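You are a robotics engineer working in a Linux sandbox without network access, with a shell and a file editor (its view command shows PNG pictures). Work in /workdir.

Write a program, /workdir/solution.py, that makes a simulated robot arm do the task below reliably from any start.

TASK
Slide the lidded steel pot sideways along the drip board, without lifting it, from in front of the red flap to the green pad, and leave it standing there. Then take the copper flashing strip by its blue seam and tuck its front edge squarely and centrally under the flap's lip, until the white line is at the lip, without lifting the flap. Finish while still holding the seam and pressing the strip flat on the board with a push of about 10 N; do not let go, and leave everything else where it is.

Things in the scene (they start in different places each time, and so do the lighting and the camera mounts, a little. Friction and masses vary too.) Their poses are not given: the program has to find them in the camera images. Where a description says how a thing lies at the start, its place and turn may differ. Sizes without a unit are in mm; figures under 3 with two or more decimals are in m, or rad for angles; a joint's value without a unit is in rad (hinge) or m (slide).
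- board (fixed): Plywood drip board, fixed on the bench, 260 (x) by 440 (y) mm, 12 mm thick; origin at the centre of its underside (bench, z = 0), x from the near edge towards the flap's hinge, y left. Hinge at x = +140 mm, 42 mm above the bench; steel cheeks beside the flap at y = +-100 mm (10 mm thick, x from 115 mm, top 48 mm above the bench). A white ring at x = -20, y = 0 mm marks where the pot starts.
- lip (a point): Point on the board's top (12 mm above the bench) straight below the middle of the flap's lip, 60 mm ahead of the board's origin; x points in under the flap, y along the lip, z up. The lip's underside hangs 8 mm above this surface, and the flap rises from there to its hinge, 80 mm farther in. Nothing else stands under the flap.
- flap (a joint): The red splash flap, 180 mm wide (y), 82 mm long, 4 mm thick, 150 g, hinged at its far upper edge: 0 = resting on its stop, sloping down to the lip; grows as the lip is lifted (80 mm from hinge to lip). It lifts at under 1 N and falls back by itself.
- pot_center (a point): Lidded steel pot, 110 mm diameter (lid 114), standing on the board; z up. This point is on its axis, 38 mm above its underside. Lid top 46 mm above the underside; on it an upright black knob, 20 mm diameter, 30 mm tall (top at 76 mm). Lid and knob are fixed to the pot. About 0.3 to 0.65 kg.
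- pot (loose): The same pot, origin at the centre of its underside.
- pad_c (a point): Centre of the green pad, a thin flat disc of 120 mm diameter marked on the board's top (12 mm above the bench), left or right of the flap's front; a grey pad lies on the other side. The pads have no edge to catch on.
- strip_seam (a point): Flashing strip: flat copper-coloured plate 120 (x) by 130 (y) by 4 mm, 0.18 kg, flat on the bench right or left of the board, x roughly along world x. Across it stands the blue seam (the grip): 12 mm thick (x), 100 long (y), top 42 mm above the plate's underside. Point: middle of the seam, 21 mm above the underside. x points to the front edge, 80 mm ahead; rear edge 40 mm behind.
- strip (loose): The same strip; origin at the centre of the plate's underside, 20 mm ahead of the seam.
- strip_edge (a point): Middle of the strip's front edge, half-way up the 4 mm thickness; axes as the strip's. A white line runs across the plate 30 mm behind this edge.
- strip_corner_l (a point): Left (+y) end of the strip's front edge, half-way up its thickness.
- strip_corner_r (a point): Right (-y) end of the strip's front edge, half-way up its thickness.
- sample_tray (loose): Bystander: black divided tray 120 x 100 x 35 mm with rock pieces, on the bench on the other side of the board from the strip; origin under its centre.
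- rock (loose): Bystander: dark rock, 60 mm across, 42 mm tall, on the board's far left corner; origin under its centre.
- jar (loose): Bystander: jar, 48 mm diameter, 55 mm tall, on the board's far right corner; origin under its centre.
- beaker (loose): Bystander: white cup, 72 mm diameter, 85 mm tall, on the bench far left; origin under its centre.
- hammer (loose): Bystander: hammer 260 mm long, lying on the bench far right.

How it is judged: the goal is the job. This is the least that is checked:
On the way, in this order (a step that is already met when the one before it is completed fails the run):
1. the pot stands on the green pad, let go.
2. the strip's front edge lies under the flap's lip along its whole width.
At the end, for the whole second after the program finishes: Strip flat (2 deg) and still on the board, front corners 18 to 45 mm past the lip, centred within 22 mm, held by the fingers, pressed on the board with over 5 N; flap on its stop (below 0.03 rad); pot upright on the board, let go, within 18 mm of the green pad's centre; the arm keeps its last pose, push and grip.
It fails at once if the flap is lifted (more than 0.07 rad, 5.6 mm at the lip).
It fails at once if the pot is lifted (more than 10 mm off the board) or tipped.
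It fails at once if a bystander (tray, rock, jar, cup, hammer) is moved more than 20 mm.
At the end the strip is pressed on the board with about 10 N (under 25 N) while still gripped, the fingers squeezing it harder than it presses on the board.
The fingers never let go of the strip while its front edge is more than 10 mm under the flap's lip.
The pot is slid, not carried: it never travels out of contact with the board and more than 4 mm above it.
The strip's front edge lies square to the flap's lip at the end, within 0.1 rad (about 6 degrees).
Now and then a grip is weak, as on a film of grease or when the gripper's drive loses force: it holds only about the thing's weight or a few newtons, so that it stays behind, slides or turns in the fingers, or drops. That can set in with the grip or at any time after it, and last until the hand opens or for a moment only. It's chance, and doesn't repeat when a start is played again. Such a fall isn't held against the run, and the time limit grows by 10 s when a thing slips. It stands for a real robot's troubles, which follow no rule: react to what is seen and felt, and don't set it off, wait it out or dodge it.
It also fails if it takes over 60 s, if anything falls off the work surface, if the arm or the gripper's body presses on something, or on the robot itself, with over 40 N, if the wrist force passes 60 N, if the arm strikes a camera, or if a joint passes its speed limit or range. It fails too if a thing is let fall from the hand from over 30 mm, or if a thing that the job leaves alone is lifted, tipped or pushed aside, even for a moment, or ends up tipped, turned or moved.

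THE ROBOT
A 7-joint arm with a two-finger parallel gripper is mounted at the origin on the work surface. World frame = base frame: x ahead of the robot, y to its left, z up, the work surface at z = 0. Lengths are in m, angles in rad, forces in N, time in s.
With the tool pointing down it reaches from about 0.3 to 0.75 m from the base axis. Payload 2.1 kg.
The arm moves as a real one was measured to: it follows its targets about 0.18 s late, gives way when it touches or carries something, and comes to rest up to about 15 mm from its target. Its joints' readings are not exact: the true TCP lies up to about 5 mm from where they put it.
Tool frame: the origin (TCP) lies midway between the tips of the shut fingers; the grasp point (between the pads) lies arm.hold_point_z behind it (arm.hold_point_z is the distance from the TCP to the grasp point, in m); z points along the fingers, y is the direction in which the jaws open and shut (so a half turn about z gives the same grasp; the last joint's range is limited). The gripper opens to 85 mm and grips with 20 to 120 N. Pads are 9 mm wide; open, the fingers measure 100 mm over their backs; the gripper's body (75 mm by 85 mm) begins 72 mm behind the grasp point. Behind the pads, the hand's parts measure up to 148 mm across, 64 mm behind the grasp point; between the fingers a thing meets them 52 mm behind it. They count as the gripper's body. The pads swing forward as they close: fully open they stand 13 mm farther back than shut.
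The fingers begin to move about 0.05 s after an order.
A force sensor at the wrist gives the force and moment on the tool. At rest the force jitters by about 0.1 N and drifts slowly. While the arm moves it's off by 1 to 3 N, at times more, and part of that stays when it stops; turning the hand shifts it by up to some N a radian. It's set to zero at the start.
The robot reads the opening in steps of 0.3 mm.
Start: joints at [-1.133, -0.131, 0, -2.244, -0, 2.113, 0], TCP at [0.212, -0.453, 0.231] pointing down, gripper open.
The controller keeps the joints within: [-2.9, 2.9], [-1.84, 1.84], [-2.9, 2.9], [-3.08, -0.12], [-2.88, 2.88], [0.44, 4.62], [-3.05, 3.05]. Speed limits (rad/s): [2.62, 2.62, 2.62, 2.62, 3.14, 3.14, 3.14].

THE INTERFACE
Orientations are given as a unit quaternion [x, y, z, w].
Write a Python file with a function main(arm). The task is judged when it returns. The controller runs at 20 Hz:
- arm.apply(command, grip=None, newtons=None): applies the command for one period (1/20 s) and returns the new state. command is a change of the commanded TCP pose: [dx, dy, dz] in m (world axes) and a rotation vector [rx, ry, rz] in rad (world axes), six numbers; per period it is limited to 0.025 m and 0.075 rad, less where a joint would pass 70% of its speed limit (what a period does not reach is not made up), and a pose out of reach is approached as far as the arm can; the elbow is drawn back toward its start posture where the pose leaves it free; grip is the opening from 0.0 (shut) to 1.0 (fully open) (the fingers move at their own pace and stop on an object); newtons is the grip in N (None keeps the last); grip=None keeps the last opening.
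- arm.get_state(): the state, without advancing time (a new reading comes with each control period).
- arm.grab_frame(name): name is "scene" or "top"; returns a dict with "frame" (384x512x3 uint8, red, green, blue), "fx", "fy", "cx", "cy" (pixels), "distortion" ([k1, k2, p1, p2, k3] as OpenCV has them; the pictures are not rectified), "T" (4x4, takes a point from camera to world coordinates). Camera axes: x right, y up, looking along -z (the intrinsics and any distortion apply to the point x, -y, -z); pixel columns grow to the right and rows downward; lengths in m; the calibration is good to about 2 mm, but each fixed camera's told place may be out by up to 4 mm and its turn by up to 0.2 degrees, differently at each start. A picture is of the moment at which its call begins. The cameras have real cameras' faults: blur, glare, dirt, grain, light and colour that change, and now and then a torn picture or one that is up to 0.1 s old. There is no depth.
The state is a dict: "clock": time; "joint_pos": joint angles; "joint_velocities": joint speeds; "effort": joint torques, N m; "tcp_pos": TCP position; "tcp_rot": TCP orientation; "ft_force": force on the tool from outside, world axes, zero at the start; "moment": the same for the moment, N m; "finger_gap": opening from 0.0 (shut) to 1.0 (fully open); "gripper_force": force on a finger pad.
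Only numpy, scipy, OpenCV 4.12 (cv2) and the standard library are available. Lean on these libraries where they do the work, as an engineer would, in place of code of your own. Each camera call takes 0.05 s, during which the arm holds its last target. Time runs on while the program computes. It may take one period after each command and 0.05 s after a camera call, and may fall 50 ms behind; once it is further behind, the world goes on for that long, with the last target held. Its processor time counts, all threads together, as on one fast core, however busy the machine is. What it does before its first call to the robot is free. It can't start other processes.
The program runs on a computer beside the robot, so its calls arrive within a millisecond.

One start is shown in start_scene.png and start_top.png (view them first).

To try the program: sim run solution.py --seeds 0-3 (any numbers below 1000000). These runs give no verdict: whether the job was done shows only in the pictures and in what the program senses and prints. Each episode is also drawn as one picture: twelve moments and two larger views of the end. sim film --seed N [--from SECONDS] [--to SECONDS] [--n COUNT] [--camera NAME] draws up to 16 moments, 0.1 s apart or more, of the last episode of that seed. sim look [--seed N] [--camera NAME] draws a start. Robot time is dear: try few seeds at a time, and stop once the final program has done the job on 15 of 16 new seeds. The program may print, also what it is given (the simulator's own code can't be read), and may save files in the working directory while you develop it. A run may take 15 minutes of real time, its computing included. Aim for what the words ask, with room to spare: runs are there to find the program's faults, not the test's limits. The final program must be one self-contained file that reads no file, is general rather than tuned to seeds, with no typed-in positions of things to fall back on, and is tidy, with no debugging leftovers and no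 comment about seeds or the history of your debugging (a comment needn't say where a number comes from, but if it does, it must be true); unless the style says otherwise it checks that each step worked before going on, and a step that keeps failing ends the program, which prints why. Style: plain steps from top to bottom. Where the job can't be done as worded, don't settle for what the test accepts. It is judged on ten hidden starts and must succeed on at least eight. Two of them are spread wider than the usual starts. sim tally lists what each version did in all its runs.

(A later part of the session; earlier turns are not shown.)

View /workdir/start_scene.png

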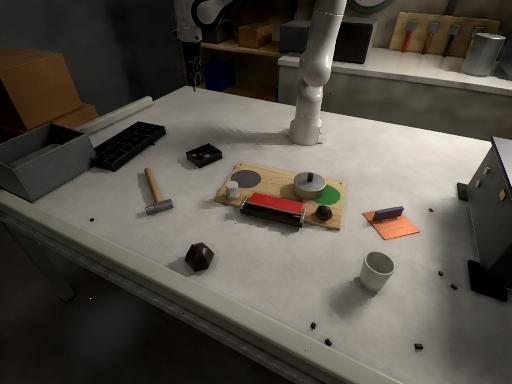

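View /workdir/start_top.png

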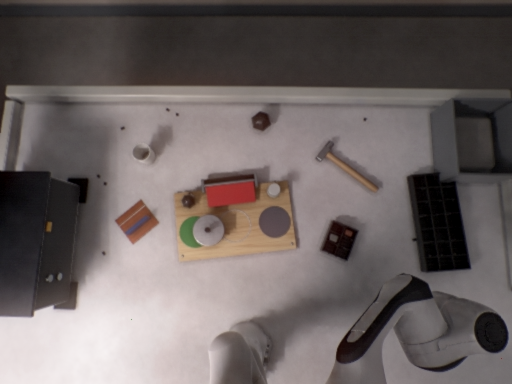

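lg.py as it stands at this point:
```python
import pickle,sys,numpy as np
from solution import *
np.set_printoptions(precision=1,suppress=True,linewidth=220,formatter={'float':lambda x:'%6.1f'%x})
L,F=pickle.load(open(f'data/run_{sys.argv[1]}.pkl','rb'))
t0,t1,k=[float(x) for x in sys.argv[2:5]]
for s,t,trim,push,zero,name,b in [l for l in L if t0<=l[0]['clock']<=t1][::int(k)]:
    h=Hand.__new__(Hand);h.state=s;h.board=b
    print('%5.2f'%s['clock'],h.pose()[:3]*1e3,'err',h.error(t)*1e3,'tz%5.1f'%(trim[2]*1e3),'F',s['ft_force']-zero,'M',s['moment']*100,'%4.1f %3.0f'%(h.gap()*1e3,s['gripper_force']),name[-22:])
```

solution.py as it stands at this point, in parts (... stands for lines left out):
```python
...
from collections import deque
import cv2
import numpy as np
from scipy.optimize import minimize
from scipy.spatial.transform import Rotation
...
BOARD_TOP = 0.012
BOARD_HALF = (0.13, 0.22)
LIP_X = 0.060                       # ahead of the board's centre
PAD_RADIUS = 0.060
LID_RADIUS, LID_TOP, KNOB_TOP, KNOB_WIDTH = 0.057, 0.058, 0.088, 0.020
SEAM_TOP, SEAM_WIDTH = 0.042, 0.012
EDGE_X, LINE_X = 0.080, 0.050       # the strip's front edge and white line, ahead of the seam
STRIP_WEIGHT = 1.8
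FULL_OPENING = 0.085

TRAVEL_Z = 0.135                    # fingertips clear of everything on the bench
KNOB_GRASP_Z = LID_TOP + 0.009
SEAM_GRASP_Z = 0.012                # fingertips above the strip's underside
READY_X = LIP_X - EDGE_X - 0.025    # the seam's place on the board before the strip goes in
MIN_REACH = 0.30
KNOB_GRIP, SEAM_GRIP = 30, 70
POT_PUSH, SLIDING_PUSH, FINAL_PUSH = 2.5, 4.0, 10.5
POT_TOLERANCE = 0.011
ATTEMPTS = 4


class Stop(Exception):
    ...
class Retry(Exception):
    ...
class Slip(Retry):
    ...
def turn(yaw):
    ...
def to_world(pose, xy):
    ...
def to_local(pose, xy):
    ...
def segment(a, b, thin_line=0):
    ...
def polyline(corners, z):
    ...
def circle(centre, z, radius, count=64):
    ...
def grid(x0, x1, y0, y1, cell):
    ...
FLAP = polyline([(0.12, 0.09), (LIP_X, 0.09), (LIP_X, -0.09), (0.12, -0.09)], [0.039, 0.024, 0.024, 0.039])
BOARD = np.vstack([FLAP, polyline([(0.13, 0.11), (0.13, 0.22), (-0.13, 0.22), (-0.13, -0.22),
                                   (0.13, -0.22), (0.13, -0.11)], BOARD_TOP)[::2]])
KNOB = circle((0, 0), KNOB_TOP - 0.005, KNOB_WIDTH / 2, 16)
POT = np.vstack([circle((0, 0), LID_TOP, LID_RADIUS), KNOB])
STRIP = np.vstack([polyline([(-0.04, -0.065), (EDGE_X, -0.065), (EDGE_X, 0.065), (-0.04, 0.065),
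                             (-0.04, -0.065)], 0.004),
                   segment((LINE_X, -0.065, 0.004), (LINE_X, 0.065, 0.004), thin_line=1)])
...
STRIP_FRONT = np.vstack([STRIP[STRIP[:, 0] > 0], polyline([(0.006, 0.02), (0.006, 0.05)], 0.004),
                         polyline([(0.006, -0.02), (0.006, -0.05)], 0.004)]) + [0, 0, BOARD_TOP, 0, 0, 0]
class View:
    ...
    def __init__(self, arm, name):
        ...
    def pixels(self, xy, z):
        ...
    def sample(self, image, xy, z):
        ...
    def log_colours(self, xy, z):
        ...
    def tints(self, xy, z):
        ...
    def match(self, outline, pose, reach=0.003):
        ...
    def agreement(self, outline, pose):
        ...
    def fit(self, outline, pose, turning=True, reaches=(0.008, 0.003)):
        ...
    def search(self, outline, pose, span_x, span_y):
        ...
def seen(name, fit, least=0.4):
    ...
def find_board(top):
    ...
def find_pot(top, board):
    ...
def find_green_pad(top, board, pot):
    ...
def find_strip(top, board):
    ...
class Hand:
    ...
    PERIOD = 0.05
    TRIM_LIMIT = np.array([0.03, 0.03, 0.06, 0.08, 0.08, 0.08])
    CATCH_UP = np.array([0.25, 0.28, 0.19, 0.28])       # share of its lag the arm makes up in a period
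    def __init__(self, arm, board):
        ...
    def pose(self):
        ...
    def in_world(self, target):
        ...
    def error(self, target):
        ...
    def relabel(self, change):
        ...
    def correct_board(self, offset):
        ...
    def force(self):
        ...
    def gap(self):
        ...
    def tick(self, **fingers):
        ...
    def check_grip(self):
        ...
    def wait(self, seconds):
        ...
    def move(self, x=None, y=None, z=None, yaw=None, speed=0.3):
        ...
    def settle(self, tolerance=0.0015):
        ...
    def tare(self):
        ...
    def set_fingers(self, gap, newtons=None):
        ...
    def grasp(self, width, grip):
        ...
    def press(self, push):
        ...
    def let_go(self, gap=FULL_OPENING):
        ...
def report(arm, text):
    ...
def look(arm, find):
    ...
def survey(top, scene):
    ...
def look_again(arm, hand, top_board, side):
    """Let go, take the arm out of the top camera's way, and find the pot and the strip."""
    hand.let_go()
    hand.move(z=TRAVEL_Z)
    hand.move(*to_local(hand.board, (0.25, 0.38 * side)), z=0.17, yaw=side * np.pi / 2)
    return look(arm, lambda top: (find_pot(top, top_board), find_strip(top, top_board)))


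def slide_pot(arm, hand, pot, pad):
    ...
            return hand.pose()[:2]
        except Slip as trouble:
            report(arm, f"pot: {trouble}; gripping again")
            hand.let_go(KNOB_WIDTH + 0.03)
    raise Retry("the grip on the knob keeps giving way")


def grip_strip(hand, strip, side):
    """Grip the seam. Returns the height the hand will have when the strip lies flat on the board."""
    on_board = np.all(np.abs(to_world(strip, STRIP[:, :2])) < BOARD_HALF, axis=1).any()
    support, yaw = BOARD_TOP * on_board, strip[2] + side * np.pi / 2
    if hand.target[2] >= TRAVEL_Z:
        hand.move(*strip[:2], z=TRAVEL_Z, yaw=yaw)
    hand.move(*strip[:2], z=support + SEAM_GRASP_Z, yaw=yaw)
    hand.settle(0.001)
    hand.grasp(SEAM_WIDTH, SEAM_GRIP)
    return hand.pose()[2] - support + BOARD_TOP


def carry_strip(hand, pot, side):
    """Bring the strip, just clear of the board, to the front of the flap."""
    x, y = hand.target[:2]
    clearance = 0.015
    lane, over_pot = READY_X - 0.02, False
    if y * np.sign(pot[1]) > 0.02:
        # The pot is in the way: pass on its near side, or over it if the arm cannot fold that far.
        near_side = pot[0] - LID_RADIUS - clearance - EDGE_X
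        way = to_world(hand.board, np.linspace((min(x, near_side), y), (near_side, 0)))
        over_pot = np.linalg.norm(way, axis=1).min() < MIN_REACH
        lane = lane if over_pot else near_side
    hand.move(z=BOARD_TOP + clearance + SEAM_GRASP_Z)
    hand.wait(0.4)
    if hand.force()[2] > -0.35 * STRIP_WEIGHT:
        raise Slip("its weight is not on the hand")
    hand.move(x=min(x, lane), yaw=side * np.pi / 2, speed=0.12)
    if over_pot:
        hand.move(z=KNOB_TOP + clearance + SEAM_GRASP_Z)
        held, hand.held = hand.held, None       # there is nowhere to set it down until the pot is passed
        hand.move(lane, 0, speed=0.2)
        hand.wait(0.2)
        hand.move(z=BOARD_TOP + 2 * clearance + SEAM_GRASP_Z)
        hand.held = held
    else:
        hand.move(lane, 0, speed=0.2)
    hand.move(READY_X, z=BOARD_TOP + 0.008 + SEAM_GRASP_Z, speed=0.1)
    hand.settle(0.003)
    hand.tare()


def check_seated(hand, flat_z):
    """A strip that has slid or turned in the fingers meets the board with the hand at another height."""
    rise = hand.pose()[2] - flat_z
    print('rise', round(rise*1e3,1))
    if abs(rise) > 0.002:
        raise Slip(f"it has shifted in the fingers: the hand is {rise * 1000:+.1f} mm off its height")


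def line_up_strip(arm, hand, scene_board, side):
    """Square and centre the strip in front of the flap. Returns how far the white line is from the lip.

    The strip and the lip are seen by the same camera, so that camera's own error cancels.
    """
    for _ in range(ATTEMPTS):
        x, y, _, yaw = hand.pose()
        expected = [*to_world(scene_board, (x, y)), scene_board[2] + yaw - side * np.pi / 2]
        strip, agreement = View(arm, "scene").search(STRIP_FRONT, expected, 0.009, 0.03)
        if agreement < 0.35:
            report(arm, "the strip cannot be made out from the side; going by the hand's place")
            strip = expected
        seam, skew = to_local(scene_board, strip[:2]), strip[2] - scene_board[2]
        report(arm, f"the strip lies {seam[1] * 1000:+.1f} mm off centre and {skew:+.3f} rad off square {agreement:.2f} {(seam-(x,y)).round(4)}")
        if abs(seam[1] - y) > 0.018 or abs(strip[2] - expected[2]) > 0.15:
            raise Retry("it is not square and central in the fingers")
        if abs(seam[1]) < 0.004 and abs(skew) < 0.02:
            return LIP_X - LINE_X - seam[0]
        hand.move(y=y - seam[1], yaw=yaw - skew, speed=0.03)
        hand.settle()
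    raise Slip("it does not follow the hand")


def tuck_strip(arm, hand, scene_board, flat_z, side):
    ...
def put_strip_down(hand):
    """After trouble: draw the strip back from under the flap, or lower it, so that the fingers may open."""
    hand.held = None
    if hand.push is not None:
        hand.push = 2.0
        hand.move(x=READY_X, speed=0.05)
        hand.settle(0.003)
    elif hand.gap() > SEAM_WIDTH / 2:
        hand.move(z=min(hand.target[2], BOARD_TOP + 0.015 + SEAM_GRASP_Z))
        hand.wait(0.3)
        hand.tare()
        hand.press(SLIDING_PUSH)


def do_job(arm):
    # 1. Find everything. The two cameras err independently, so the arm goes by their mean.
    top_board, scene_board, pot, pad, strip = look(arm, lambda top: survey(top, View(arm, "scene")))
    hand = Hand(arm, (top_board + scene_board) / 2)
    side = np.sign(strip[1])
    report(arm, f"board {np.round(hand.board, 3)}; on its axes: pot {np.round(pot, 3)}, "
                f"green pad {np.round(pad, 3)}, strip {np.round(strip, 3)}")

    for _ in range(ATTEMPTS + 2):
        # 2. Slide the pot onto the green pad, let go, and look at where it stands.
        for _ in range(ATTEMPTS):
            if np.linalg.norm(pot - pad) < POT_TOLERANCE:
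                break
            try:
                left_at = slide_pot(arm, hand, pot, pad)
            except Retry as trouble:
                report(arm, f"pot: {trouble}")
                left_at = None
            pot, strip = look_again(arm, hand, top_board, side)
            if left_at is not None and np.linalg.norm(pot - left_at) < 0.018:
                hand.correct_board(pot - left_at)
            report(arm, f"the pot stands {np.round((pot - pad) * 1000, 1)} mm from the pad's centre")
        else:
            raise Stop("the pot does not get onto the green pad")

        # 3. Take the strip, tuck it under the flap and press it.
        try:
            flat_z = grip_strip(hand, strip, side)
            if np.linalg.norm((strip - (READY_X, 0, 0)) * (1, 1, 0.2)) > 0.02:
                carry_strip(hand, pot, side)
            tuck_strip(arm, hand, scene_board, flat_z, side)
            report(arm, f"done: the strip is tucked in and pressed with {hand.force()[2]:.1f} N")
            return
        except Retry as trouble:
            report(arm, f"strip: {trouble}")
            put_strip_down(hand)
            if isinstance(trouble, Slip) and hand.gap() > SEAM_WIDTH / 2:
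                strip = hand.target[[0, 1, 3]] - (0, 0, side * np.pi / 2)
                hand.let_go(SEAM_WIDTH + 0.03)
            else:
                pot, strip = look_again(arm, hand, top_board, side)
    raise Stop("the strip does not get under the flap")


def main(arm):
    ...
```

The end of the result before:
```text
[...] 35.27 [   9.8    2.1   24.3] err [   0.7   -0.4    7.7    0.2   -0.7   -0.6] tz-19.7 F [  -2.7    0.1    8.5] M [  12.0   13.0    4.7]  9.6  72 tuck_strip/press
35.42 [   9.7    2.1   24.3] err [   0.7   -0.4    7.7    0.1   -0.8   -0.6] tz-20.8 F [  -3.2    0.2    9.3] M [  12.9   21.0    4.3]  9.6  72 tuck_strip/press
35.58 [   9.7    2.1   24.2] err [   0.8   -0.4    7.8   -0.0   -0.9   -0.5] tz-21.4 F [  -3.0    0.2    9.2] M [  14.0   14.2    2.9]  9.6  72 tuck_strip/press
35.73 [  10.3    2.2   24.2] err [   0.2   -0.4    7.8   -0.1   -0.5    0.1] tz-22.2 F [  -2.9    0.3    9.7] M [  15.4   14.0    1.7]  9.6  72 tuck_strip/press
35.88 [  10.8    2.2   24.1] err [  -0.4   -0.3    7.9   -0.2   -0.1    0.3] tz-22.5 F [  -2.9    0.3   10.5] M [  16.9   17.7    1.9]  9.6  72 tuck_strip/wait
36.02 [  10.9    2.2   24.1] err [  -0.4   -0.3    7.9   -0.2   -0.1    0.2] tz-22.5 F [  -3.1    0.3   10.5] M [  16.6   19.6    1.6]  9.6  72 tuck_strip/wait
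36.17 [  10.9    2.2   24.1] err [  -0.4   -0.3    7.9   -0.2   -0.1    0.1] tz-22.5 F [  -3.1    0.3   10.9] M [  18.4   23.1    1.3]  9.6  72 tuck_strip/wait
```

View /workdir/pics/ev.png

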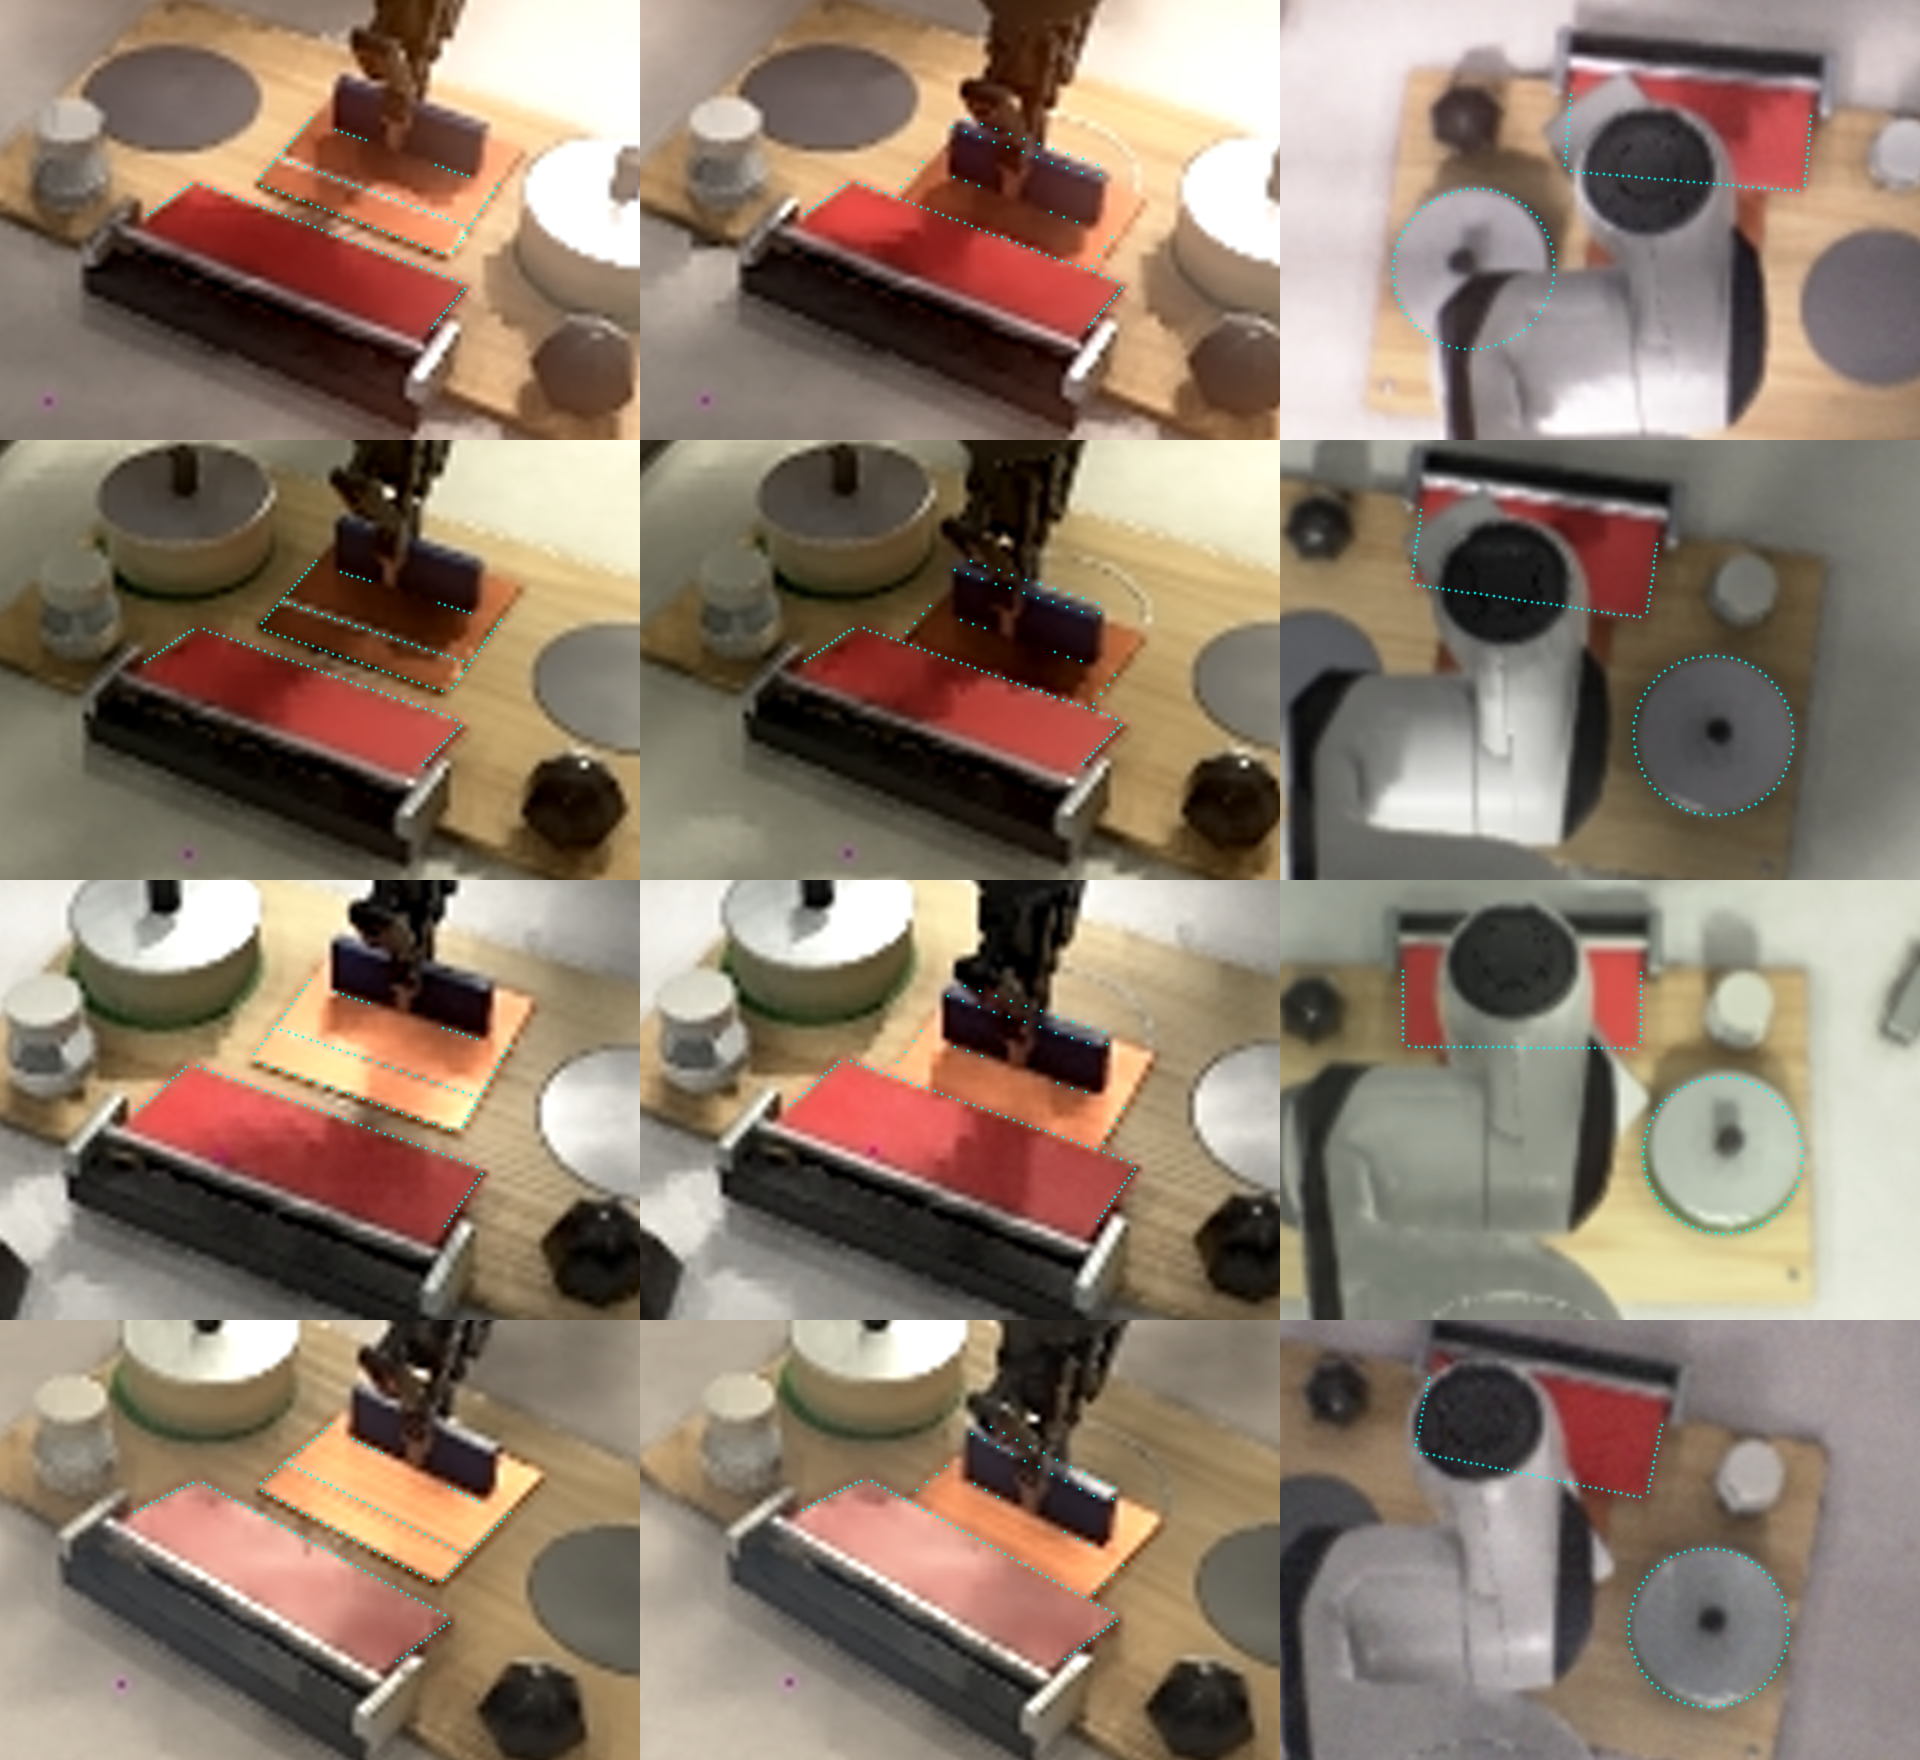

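```bash
cd /workdir; cat > ed.py <<'E'
s=open('solution.py').read()
def rep(a,b):
    global s
    assert s.count(a)==1,a
    s=s.replace(a,b)
a=s.index("def carry_strip");b=s.index("def check_seated")
s=s[:a]+'''def carry_strip(hand, pot, side):
    """Bring the strip, just clear of the board, to the front of the flap.

    It crosses in a lane on the pot's near side, well back from the bystanders. Where the arm
    cannot fold that far, the lane lies farther ahead, and the strip passes over the pot if need be.
    """
    x, y = hand.target[:2]
    near_side = pot[0] - LID_RADIUS - CLEARANCE - EDGE_X
    for lane in np.linspace(near_side, READY_X - 0.02, 12):
        way = to_world(hand.board, np.linspace((min(x, lane), y), (lane, 0)))
        if np.linalg.norm(way, axis=1).min() > MIN_REACH:
            break
    over_pot = lane > near_side and y * np.sign(pot[1]) > 0.02

    hand.move(z=CARRY_Z)
    hand.wait(0.4)
    if hand.force()[2] > -0.35 * STRIP_WEIGHT:
        raise Slip("its weight is not on the hand")
    hand.move(x=min(x, lane), yaw=side * np.pi / 2, speed=0.12)
    if over_pot:
        hand.move(z=KNOB_TOP + CLEARANCE + SEAM_GRASP_Z)
        held, hand.held = hand.held, None       # there is nowhere to set it down until the pot is passed
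        hand.move(lane, 0, speed=0.2)
        hand.wait(0.2)
        hand.held = held
        hand.move(z=CARRY_Z + CLEARANCE)
    else:
        hand.move(lane, 0, speed=0.2)
    hand.move(READY_X, z=BOARD_TOP + 0.008 + SEAM_GRASP_Z, speed=0.1)
    hand.settle(0.003)
    hand.tare()


'''+s[b:]
rep("MIN_REACH = 0.30\n","CLEARANCE = 0.015\nCARRY_Z = BOARD_TOP + CLEARANCE + SEAM_GRASP_Z\nMIN_REACH = 0.30\n")
rep("    print('rise', round(rise*1e3,1))\n","")
rep(" {agreement:.2f} {(seam-(x,y)).round(4)}","")
rep("(0.25, 0.38 * side)","(0.23, 0.38 * side)")
rep('''    elif hand.gap() > SEAM_WIDTH / 2:
        hand.move(z=min(hand.target[2], BOARD_TOP + 0.015 + SEAM_GRASP_Z))
        hand.wait(0.3)
        hand.tare()
        hand.press(SLIDING_PUSH)
''','''        return
    hand.wait(0.3)
    if hand.gap() > SEAM_WIDTH / 2:
        hand.move(z=min(hand.target[2], CARRY_Z + CLEARANCE))
        hand.tare()
        hand.press(SLIDING_PUSH)
''')
a=s.index("    for _ in range(ATTEMPTS + 2):");b=s.index("        # 3. Take the strip")
s=s[:a]+'''    for _ in range(ATTEMPTS + 2):
        # 2. Slide the pot onto the green pad; on a later round, only if it has been knocked off.
        pot, strip = place_pot(arm, hand, top_board, pot, pad, strip, side)

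'''+s[b:]
rep('''def grip_strip(''','''def place_pot(arm, hand, top_board, pot, pad, strip, side):
    """Slide the pot and let go until it is seen on the pad. Returns the pot and the strip as last seen."""
    for _ in range(ATTEMPTS):
        if np.linalg.norm(pot - pad) < POT_TOLERANCE:
            return pot, strip
        try:
            left_at = slide_pot(arm, hand, pot, pad)
        except Retry as trouble:
            report(arm, f"pot: {trouble}")
            left_at = None
        pot, strip = look_again(arm, hand, top_board, side)
        report(arm, f"the pot stands {np.linalg.norm(pot - pad) * 1000:.1f} mm from the pad's centre")
        # Where the pot is seen, against where the hand left it, shows the error between camera and arm.
        if left_at is not None and np.linalg.norm(pot - left_at) < 0.018:
            hand.correct_board(pot - left_at)
    raise Stop("the pot does not get onto the green pad")


def grip_strip(''')
rep('''            if np.linalg.norm((strip - (READY_X, 0, 0)) * (1, 1, 0.2)) > 0.02:''','''            if np.linalg.norm(strip[:2] - (READY_X, 0)) > 0.015 or abs(strip[2]) > 0.12:''')
open('solution.py','w').write(s)
E
python3 ed.py
cat > f1.txt <<'E'
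# fault injection: the fingers open unnoticed for a moment, so the held thing is lost
_st={'n':0,'done':set(),'h':None}
def FAULT(h,names,k):
    if _st['n']>0:
        _st['n']-=1
        if _st['n']==4: return dict(grip=0.0)
        if _st['n']==0: h.held=_st['h']
        return k
    for key,cond in (('pot','slide_pot' in names and h.push and abs(h.target[1])>0.09 and POTF),('strip','carry_strip' in names and h.held and abs(h.target[1])<YF)):
        if cond and key not in _st['done']:
            _st['done'].add(key);_st['n']=11;_st['h']=h.held;h.held=None;print('FAULT',key,h.state['clock']);return dict(grip=0.45)
    return k
E
(cat solution.py wrap.txt f1.txt; echo "POTF=False;YF=0.30") > dev.py; sim run dev.py --seeds 1,5 | grep -v drawn;(cat solution.py wrap.txt f1.txt; echo "POTF=True;YF=0.15") > dev.py; sim run dev.py --seeds 4 | grep -v drawn
```

```text
seed 1: ran (43.49 s, 0.44 s of it while the program computed)
  peaks (forces smoothed over 0.04 s; joint_speed as a share of its limit): {'wrist_N': 9.47, 'joint_speed': 0.42}
  printed:
      0.6 s  board [0.477 0.109 0.18 ]; on its axes: pot [-0.021 -0.008], green pad [-0.025  0.152], strip [-0.061  0.331 -0.073]
     16.1 s  the pot stands 1.9 mm from the pad's centre
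    FAULT strip 23.7
     24.3 s  strip: the grip is down to 0 N
     39.0 s  the strip lies +3.5 mm off centre and -0.008 rad off square
     41.9 s  done: the strip is tucked in and pressed with 10.1 N
    log 1e2ef5_1
seed 5: ran (49.4 s, 0.45 s of it while the program computed)
  peaks (forces smoothed over 0.04 s; joint_speed as a share of its limit): {'wrist_N': 10.01, 'joint_speed': 0.42}
  printed:
      0.6 s  board [ 0.458  0.122 -0.088]; on its axes: pot [-0.042 -0.008], green pad [-0.029  0.153], strip [-0.038 -0.434  0.521]
     17.6 s  the pot stands 4.1 mm from the pad's centre
    FAULT strip 25.7167
     26.3 s  strip: the grip is down to 0 N
     42.9 s  the strip lies -3.3 mm off centre and -0.026 rad off square
     44.8 s  the strip lies -0.4 mm off centre and +0.018 rad off square
     47.8 s  done: the strip is tucked in and pressed with 10.5 N
    log 26325d_0
2 run
seed 4: ran (63.71 s, 0.41 s of it while the program computed)
  peaks (forces smoothed over 0.04 s; joint_speed as a share of its limit): {'wrist_N': 20.8, 'joint_speed': 0.42}
  printed:
      0.5 s  board [ 0.469  0.099 -0.168]; on its axes: pot [-0.031  0.028], green pad [-0.027 -0.15 ], strip [-0.048 -0.497  0.03 ]
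    FAULT pot 11.0417
     16.9 s  the pot stands 6.2 mm from the pad's centre
     21.9 s  strip: the grip is down to 23 N
    FAULT strip 32.4333
     33.0 s  strip: the grip is down to 0 N
     44.4 s  strip: the grip is down to 6 N
     53.6 s  strip: it has shifted in the fingers: the hand is +4.8 mm off its height
     57.2 s  the strip lies +0.7 mm off centre and -0.051 rad off square
     59.1 s  the strip lies +0.4 mm off centre and -0.002 rad off square
     62.1 s  done: the strip is tucked in and pressed with 10.3 N
    log 6573f8_0
1 run
```

View /workdir/pics/film_18_4.png

```bash
cd /workdir; ls -t pics | head -4; python3 lg.py 6573f8_0 43 54 4 | cut -c1-190; python3 - <<'E'
import pickle,itertools
L,F=pickle.load(open('data/run_26325d_0.pkl','rb'))
for k,g in itertools.groupby(L,lambda l:(l[5])):
    g=list(g);print('%5.1f %4.2f %s'%(g[0][0]['clock'],len(g)*.05,k))
E
```

```text
The path /workdir/pics/film_18_4.png does not exist. Please provide a valid path.
```

```text
film_57_4.png
film_56_5.png
film_56_1.png
ev.png
43.01 [-184.2   -7.0   29.7] err [  -1.1   -1.2   -5.7   -1.0    1.7    0.9] tz  2.7 F [   0.3   -0.0    0.0] M [   0.9   -3.6   -0.4] 84.9   0 grip_strip/settle
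43.21 [-184.7   -8.2   27.0] err [  -0.4   -0.1   -3.0    0.3    0.7    0.9] tz  0.3 F [  -0.2   -0.1   -0.2] M [  -0.4   -3.8   -0.1] 84.9   0 grip_strip/settle
43.41 [-185.3   -8.4   24.7] err [   0.2   -0.0   -0.7   -0.8   -1.5    0.9] tz -0.7 F [   0.0   -0.0   -0.0] M [  -0.5   -4.1    0.2] 84.9   0 grip_strip/settle
43.61 [-185.2   -8.2   24.4] err [   0.1   -0.2   -0.4   -0.7   -0.9    0.3] tz -0.9 F [   0.1    0.1   -0.1] M [   0.6   -3.9   -0.4] 71.8   0 trip/grasp/set_fingers
43.81 [-185.1   -8.1   24.4] err [  -0.0   -0.3   -0.4   -0.2   -0.3    0.1] tz -1.1 F [   0.2    0.1   -0.0] M [  -0.1   -3.7   -0.6] 41.9   0 trip/grasp/set_fingers
44.01 [-185.0   -8.2   24.4] err [  -0.1   -0.1   -0.4    0.1    0.2   -0.1] tz -1.4 F [  -7.0    0.7   15.6] M [   5.2  142.0    2.8] 12.5  36 trip/grasp/set_fingers
44.21 [-180.7   -6.9   27.7] err [  -4.6   -0.7   -3.7    2.0   16.3   -1.1] tz -2.5 F [  -0.8    1.0    4.5] M [  26.2  -10.3    2.7]  9.3  66 trip/grasp/set_fingers
44.41 [-183.8   -8.1   24.6] err [  -1.3   -0.0   -0.6    0.8    5.4    1.9] tz -4.3 F [   0.4    0.2    0.6] M [  -3.7  -30.1    0.5] 11.9   6 put_strip_down/wait
44.61 [-186.4   -8.7   22.1] err [   1.4    0.1    1.9   -0.7   -3.8    3.8] tz -3.9 F [   0.7    0.0    0.8] M [  -4.4  -32.6   -1.2] 11.9   5 put_strip_down/wait
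44.81 [-186.4   -8.7   22.1] err [   1.3    0.1    1.9   -0.6   -3.8    3.4] tz -5.0 F [  -0.1    0.3   -0.0] M [   0.7  -23.3   -0.3] 11.9   5 put_strip_down/press
45.01 [-185.9   -9.1   21.4] err [   0.9    0.6    2.6    2.2   -2.7   -4.0] tz -8.5 F [  -1.3    0.4    0.1] M [   2.1    0.1   -0.1] 11.9   5 put_strip_down/press
45.21 [-185.3   -9.4   18.3] err [   0.4    0.9    5.7    2.1   -1.5   -2.9] tz-12.1 F [  -1.2    0.2    0.2] M [  -0.1   -1.0    0.5] 11.9   5 put_strip_down/press
45.41 [-184.5   -8.9   15.5] err [  -0.4    0.6    8.5    2.2    1.4   -1.6] tz-14.0 F [  -1.4    0.1    1.2] M [  -0.4    9.4   -0.3] 13.4   4 put_strip_down/press
45.61 [-185.5   -8.8   13.0] err [   0.5    0.3   11.0    1.9   -1.3   -0.8] tz-16.2 F [  -2.6    0.3    2.9] M [   2.9   30.5    0.4] 15.4   7 put_strip_down/press
45.81 [-184.8   -8.6   12.0] err [  -0.2    0.2   12.0    2.5    1.2   -0.8] tz-15.1 F [  -2.8    0.0    5.8] M [   2.1   49.9   -0.8] 16.6   5 put_strip_down/press
46.01 [-184.7   -8.5   12.0] err [  -0.3    0.2   12.0    2.5    1.5   -0.7] tz-13.9 F [  -2.8    0.2    5.2] M [   1.2   47.8   -1.2] 16.6   5 put_strip_down/press
46.21 [-184.8   -8.6   12.0] err [  -0.3    0.2   12.0    2.5    1.5   -0.7] tz-12.8 F [  -2.9    0.2    5.5] M [   1.2   48.7    0.3] 16.6   5 put_strip_down/press
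46.41 [-184.8   -8.6   12.0] err [  -0.3    0.2   12.0    2.5    1.5   -0.7] tz-11.4 F [  -2.9    0.1    5.6] M [   1.8   49.1    0.1] 16.3   6 put_strip_down/press
46.61 [-184.7   -8.5   12.0] err [  -0.3    0.2   12.0    2.4    1.5   -0.4] tz-10.1 F [  -3.0    0.2    5.6] M [   2.9   48.6    0.1] 16.3   6 put_strip_down/press
46.81 [-184.8   -8.5   12.0] err [  -0.3    0.1   12.0    0.8    1.2    4.7] tz -8.7 F [  -2.5    0.2    5.4] M [  -4.8   38.7   -0.1] 16.3   6 put_strip_down/press
47.01 [-184.8   -8.3   12.1] err [  -0.2   -0.0   11.9   -0.6    1.1    7.9] tz -7.8 F [  -1.8   -0.2    4.3] M [  -9.0   22.4    0.0] 16.3   5 put_strip_down/press
47.21 [-184.9   -8.1   12.3] err [  -0.2   -0.2   11.7   -1.3    0.9    9.5] tz -4.7 F [  -0.3   -0.4    1.2] M [ -12.7  -25.5    0.7] 16.0   5 let_go/wait
47.41 [-185.0   -8.3   13.4] err [  -0.1   -0.1   -0.6   -0.9    0.5    8.5] tz  6.9 F [  -0.5   -0.1   -0.4] M [  -0.5   -5.6   -0.5] 21.2   0 let_go/set_fingers
47.61 [-187.0   -8.4   13.0] err [   2.0   -0.3   -0.1    0.2   -5.7    4.2] tz  6.7 F [  -0.5    0.0   -0.7] M [  -0.3   -4.1   -0.5] 41.9   0 let_go/set_fingers
47.81 [-187.0   -8.5   13.0] err [   1.9   -0.2    1.1    0.1   -5.7    2.6] tz  6.6 F [  -0.4    0.0   -0.7] M [  -0.5   -3.9   -0.3] 42.1   0 grip_strip/move
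48.01 [-186.0   -8.7   13.8] err [   1.0    0.2    7.4   -0.9   -3.6    1.6] tz  6.8 F [  -0.4   -0.1   -0.8] M [  -0.5   -5.5   -0.2] 42.1   0 grip_strip/move
48.21 [-185.3   -9.4   18.9] err [   0.4    1.0    5.1   -0.1   -2.4    1.8] tz  7.9 F [  -0.6   -0.1   -0.6] M [  -0.9   -4.2   -0.7] 42.1   0 grip_strip/settle
48.41 [-184.0   -8.6   24.2] err [  -1.0    0.4   -0.2    3.9    4.4   -1.4] tz  7.6 F [  -0.4    0.3   -0.4] M [   0.6   -3.5   -0.3] 42.1   0 grip_strip/settle
48.61 [-184.1   -8.3   24.7] err [  -1.0    0.1   -0.7    3.2    4.6   -1.0] tz  6.4 F [  -0.3    0.2   -0.8] M [   0.6   -4.0   -1.8] 42.1   0 grip_strip/settle
48.81 [-184.1   -8.9   24.6] err [  -0.9    0.7   -0.6    2.1    3.0    0.1] tz  5.6 F [  -0.2    0.1   -0.7] M [  -0.2   -3.5   -1.2] 42.1   0 grip_strip/settle
49.01 [-184.4   -8.8   24.6] err [  -0.6    0.5   -0.6    1.6    2.2   -0.1] tz  5.0 F [  -0.2   -0.1   -0.7] M [  -0.5   -3.5   -0.1] 42.1   0 grip_strip/settle
49.21 [-184.7   -8.6   24.6] err [  -0.4    0.2   -0.6    1.3    1.8   -0.3] tz  4.6 F [  -0.1    0.1   -0.1] M [  -0.1   -4.0   -0.3] 28.8   0 trip/grasp/set_fingers
49.41 [-182.9   -7.9   27.0] err [  -2.2   -0.1   -3.0    2.5    8.9   -2.2] tz  4.1 F [  -5.0   -1.1   13.8] M [ -43.8   75.0   -8.9]  9.6  67 trip/grasp/set_fingers
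49.61 [-182.0   -7.8   28.4] err [  -3.1   -0.1   -4.0    3.3   11.9   -2.0] tz  1.5 F [  -0.3    0.0    3.4] M [  -2.2  -17.3   -3.2]  9.0  68 carry_strip/move
49.81 [-182.2   -7.9   28.2] err [  -2.9    0.0    3.3    2.1   10.8    0.1] tz -1.0 F [   0.5    0.7    4.3] M [  10.5  -51.3   -0.0]  9.0  68 carry_strip/move
50.01 [-183.9   -8.7   28.7] err [  -1.1    0.5    9.9   -3.5    1.0    2.4] tz -1.5 F [   0.8   -0.1    3.0] M [  -4.3  -57.9    1.4]  9.0  68 carry_strip/move
50.21 [-189.5  -10.0   30.8] err [   4.7    0.9    8.2   -1.6  -18.2    1.6] tz  0.8 F [   0.2   -0.4   -1.3] M [   0.0   -6.7   -0.6]  9.0  68 carry_strip/wait
50.41 [-190.1   -8.9   32.9] err [   5.0   -0.4    6.1   -0.5  -17.0   -1.4] tz  3.9 F [  -0.4    0.0   -2.4] M [   0.9   -4.0   -0.8]  9.0  68 carry_strip/wait
50.61 [-187.3   -8.9   35.4] err [   2.0    0.2    3.6   -0.6   -8.3  -14.7] tz  6.5 F [  -0.2    0.1   -2.1] M [  -0.5   -4.2    0.2]  9.0  68 carry_strip/move
50.81 [-185.6   -8.6   37.2] err [   1.0    4.4    1.8   -2.0   -2.7   -9.3] tz  8.0 F [  -0.1   -0.3   -1.9] M [  -1.5   -3.6   -0.2]  9.0  68 carry_strip/move
51.01 [-185.7   -6.9   37.9] err [   1.5    6.8    1.1   -2.2   -1.2  -14.1] tz  8.9 F [  -0.0   -0.3   -2.1] M [  -3.0   -1.6    0.2]  9.0  68 carry_strip/move
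51.21 [-184.8   -2.2   39.5] err [   5.8    1.3   -0.8   -3.0    2.0  -13.1] tz  9.2 F [  -0.1    0.1   -2.3] M [  -1.1   -0.6   -0.5]  9.0  68 carry_strip/move
51.41 [-179.5    1.4   42.4] err [  16.9   -4.3   -4.6   -4.8   11.0   -3.4] tz  8.2 F [  -0.5    0.5   -1.9] M [   5.0    6.8   -0.9]  9.0  68 carry_strip/move
51.61 [-161.2   -2.6   44.4] err [  24.5   -1.5   -7.8   10.2   15.8   -4.1] tz  4.9 F [  -0.5   -0.1   -1.8] M [   0.0    4.6   -1.3]  9.0  68 carry_strip/move
51.81 [-136.6   -2.1   41.0] err [  28.7   -2.8   -5.9   12.5    2.1   -5.2] tz  1.0 F [  -0.6   -0.1   -0.8] M [   0.8    1.4    0.1]  9.0  68 carry_strip/move
52.01 [-107.7    2.0   36.7] err [  26.9   -6.6   -2.9   -2.7   -6.2   -0.9] tz -0.9 F [   0.3    0.4   -2.1] M [   2.0   -3.6   -0.2]  9.0  68 carry_strip/move
52.21 [ -78.2    0.0   33.3] err [  19.5   -3.4   -0.7   -9.9   -2.0    5.3] tz -1.1 F [   0.3   -0.6    0.2] M [ -27.7   11.2   -3.2]  9.0  68 carry_strip/move
52.41 [ -57.3   -0.4   33.6] err [  10.7   -1.4   -1.5   -8.7    3.9    6.1] tz -0.8 F [  -0.3   -0.4    0.5] M [ -15.3   20.6   -2.8]  9.0  68 carry_strip/move
52.61 [ -50.3    2.1   33.3] err [   4.9   -2.9   -1.3   -5.3   -1.5    2.0] tz -1.1 F [  -1.2   -0.2    3.1] M [ -10.4   53.8    0.6]  9.0  68 carry_strip/settle
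52.81 [ -48.4    2.3   33.3] err [   3.0   -2.8   -1.3   -2.9   -1.4    1.4] tz -1.7 F [  -1.4    0.4    3.6] M [  14.8   57.8   -1.3]  9.0  68 carry_strip/settle
53.01 [ -47.1    1.6   33.3] err [   1.8   -1.9   -1.3   -0.2    0.0    2.1] tz -2.4 F [  -1.2    0.7    3.9] M [  25.2   54.9   -3.0]  9.0  68 carry_strip/settle
53.21 [ -45.7    0.7   33.3] err [   0.6   -0.8   -1.3    2.0    1.3    3.4] tz -5.0 F [  -0.2    0.1    1.0] M [  32.5   65.9   -1.9]  9.0  68 tuck_strip/press
53.41 [ -45.2    0.4   33.2] err [   0.1   -0.4   -1.2    4.3    1.9    2.9] tz -6.6 F [  -1.0    0.2    3.9] M [  39.6  101.7   -2.7]  9.0  68 tuck_strip/press
53.61 [ -44.7    0.3   33.2] err [  -0.4   -0.2   -1.2    6.3    2.7    2.3] tz -5.8 F [  -0.8    0.7    4.5] M [  48.8  103.6   -3.1]  9.0  68 put_strip_down/move
53.81 [ -44.1   -0.1   33.3] err [  -0.9    0.2   -1.3    7.2    3.2    4.2] tz -3.4 F [  -1.0    0.4    3.5] M [  42.4   98.4    0.6]  9.0  68 let_go/wait
  0.6 4.20 place_pot/slide_pot/move
  4.8 0.85 place_pot/slide_pot/settle
  5.7 1.05 place_pot/slide_pot/set_fingers
  6.7 1.85 place_pot/slide_pot/move
  8.6 0.25 place_pot/slide_pot/settle
  8.8 0.40 place_pot/slide_pot/grasp/set_fingers
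  9.2 0.65 place_pot/slide_pot/press
  9.9 2.05 place_pot/slide_pot/move
 11.9 0.10 place_pot/slide_pot/settle
 12.0 0.30 place_pot/look_again/let_go/wait
 12.3 0.65 place_pot/look_again/let_go/set_fingers
 13.0 4.40 place_pot/look_again/move
 17.6 3.15 grip_strip/move
 20.8 0.95 grip_strip/settle
 21.7 0.70 grip_strip/grasp/set_fingers
 22.4 0.70 carry_strip/move
 23.1 0.40 carry_strip/wait
 23.5 2.85 carry_strip/move
 26.4 0.30 put_strip_down/wait
 26.7 0.75 look_again/let_go/set_fingers
 27.4 3.70 look_again/move
 31.4 3.35 grip_strip/move
 34.7 1.00 grip_strip/settle
 35.7 0.70 grip_strip/grasp/set_fingers
 36.4 0.70 carry_strip/move
 37.1 0.40 carry_strip/wait
 37.5 3.70 carry_strip/move
 41.2 0.50 carry_strip/settle
 41.7 1.05 tuck_strip/press
 42.9 0.25 tuck_strip/line_up_strip/move
 43.1 1.50 tuck_strip/line_up_strip/settle
 44.8 1.65 tuck_strip/move
 46.5 0.20 tuck_strip/settle
 46.6 0.80 tuck_strip/press
 47.5 0.40 tuck_strip/wait
```

View /workdir/pics/film_57_4.png

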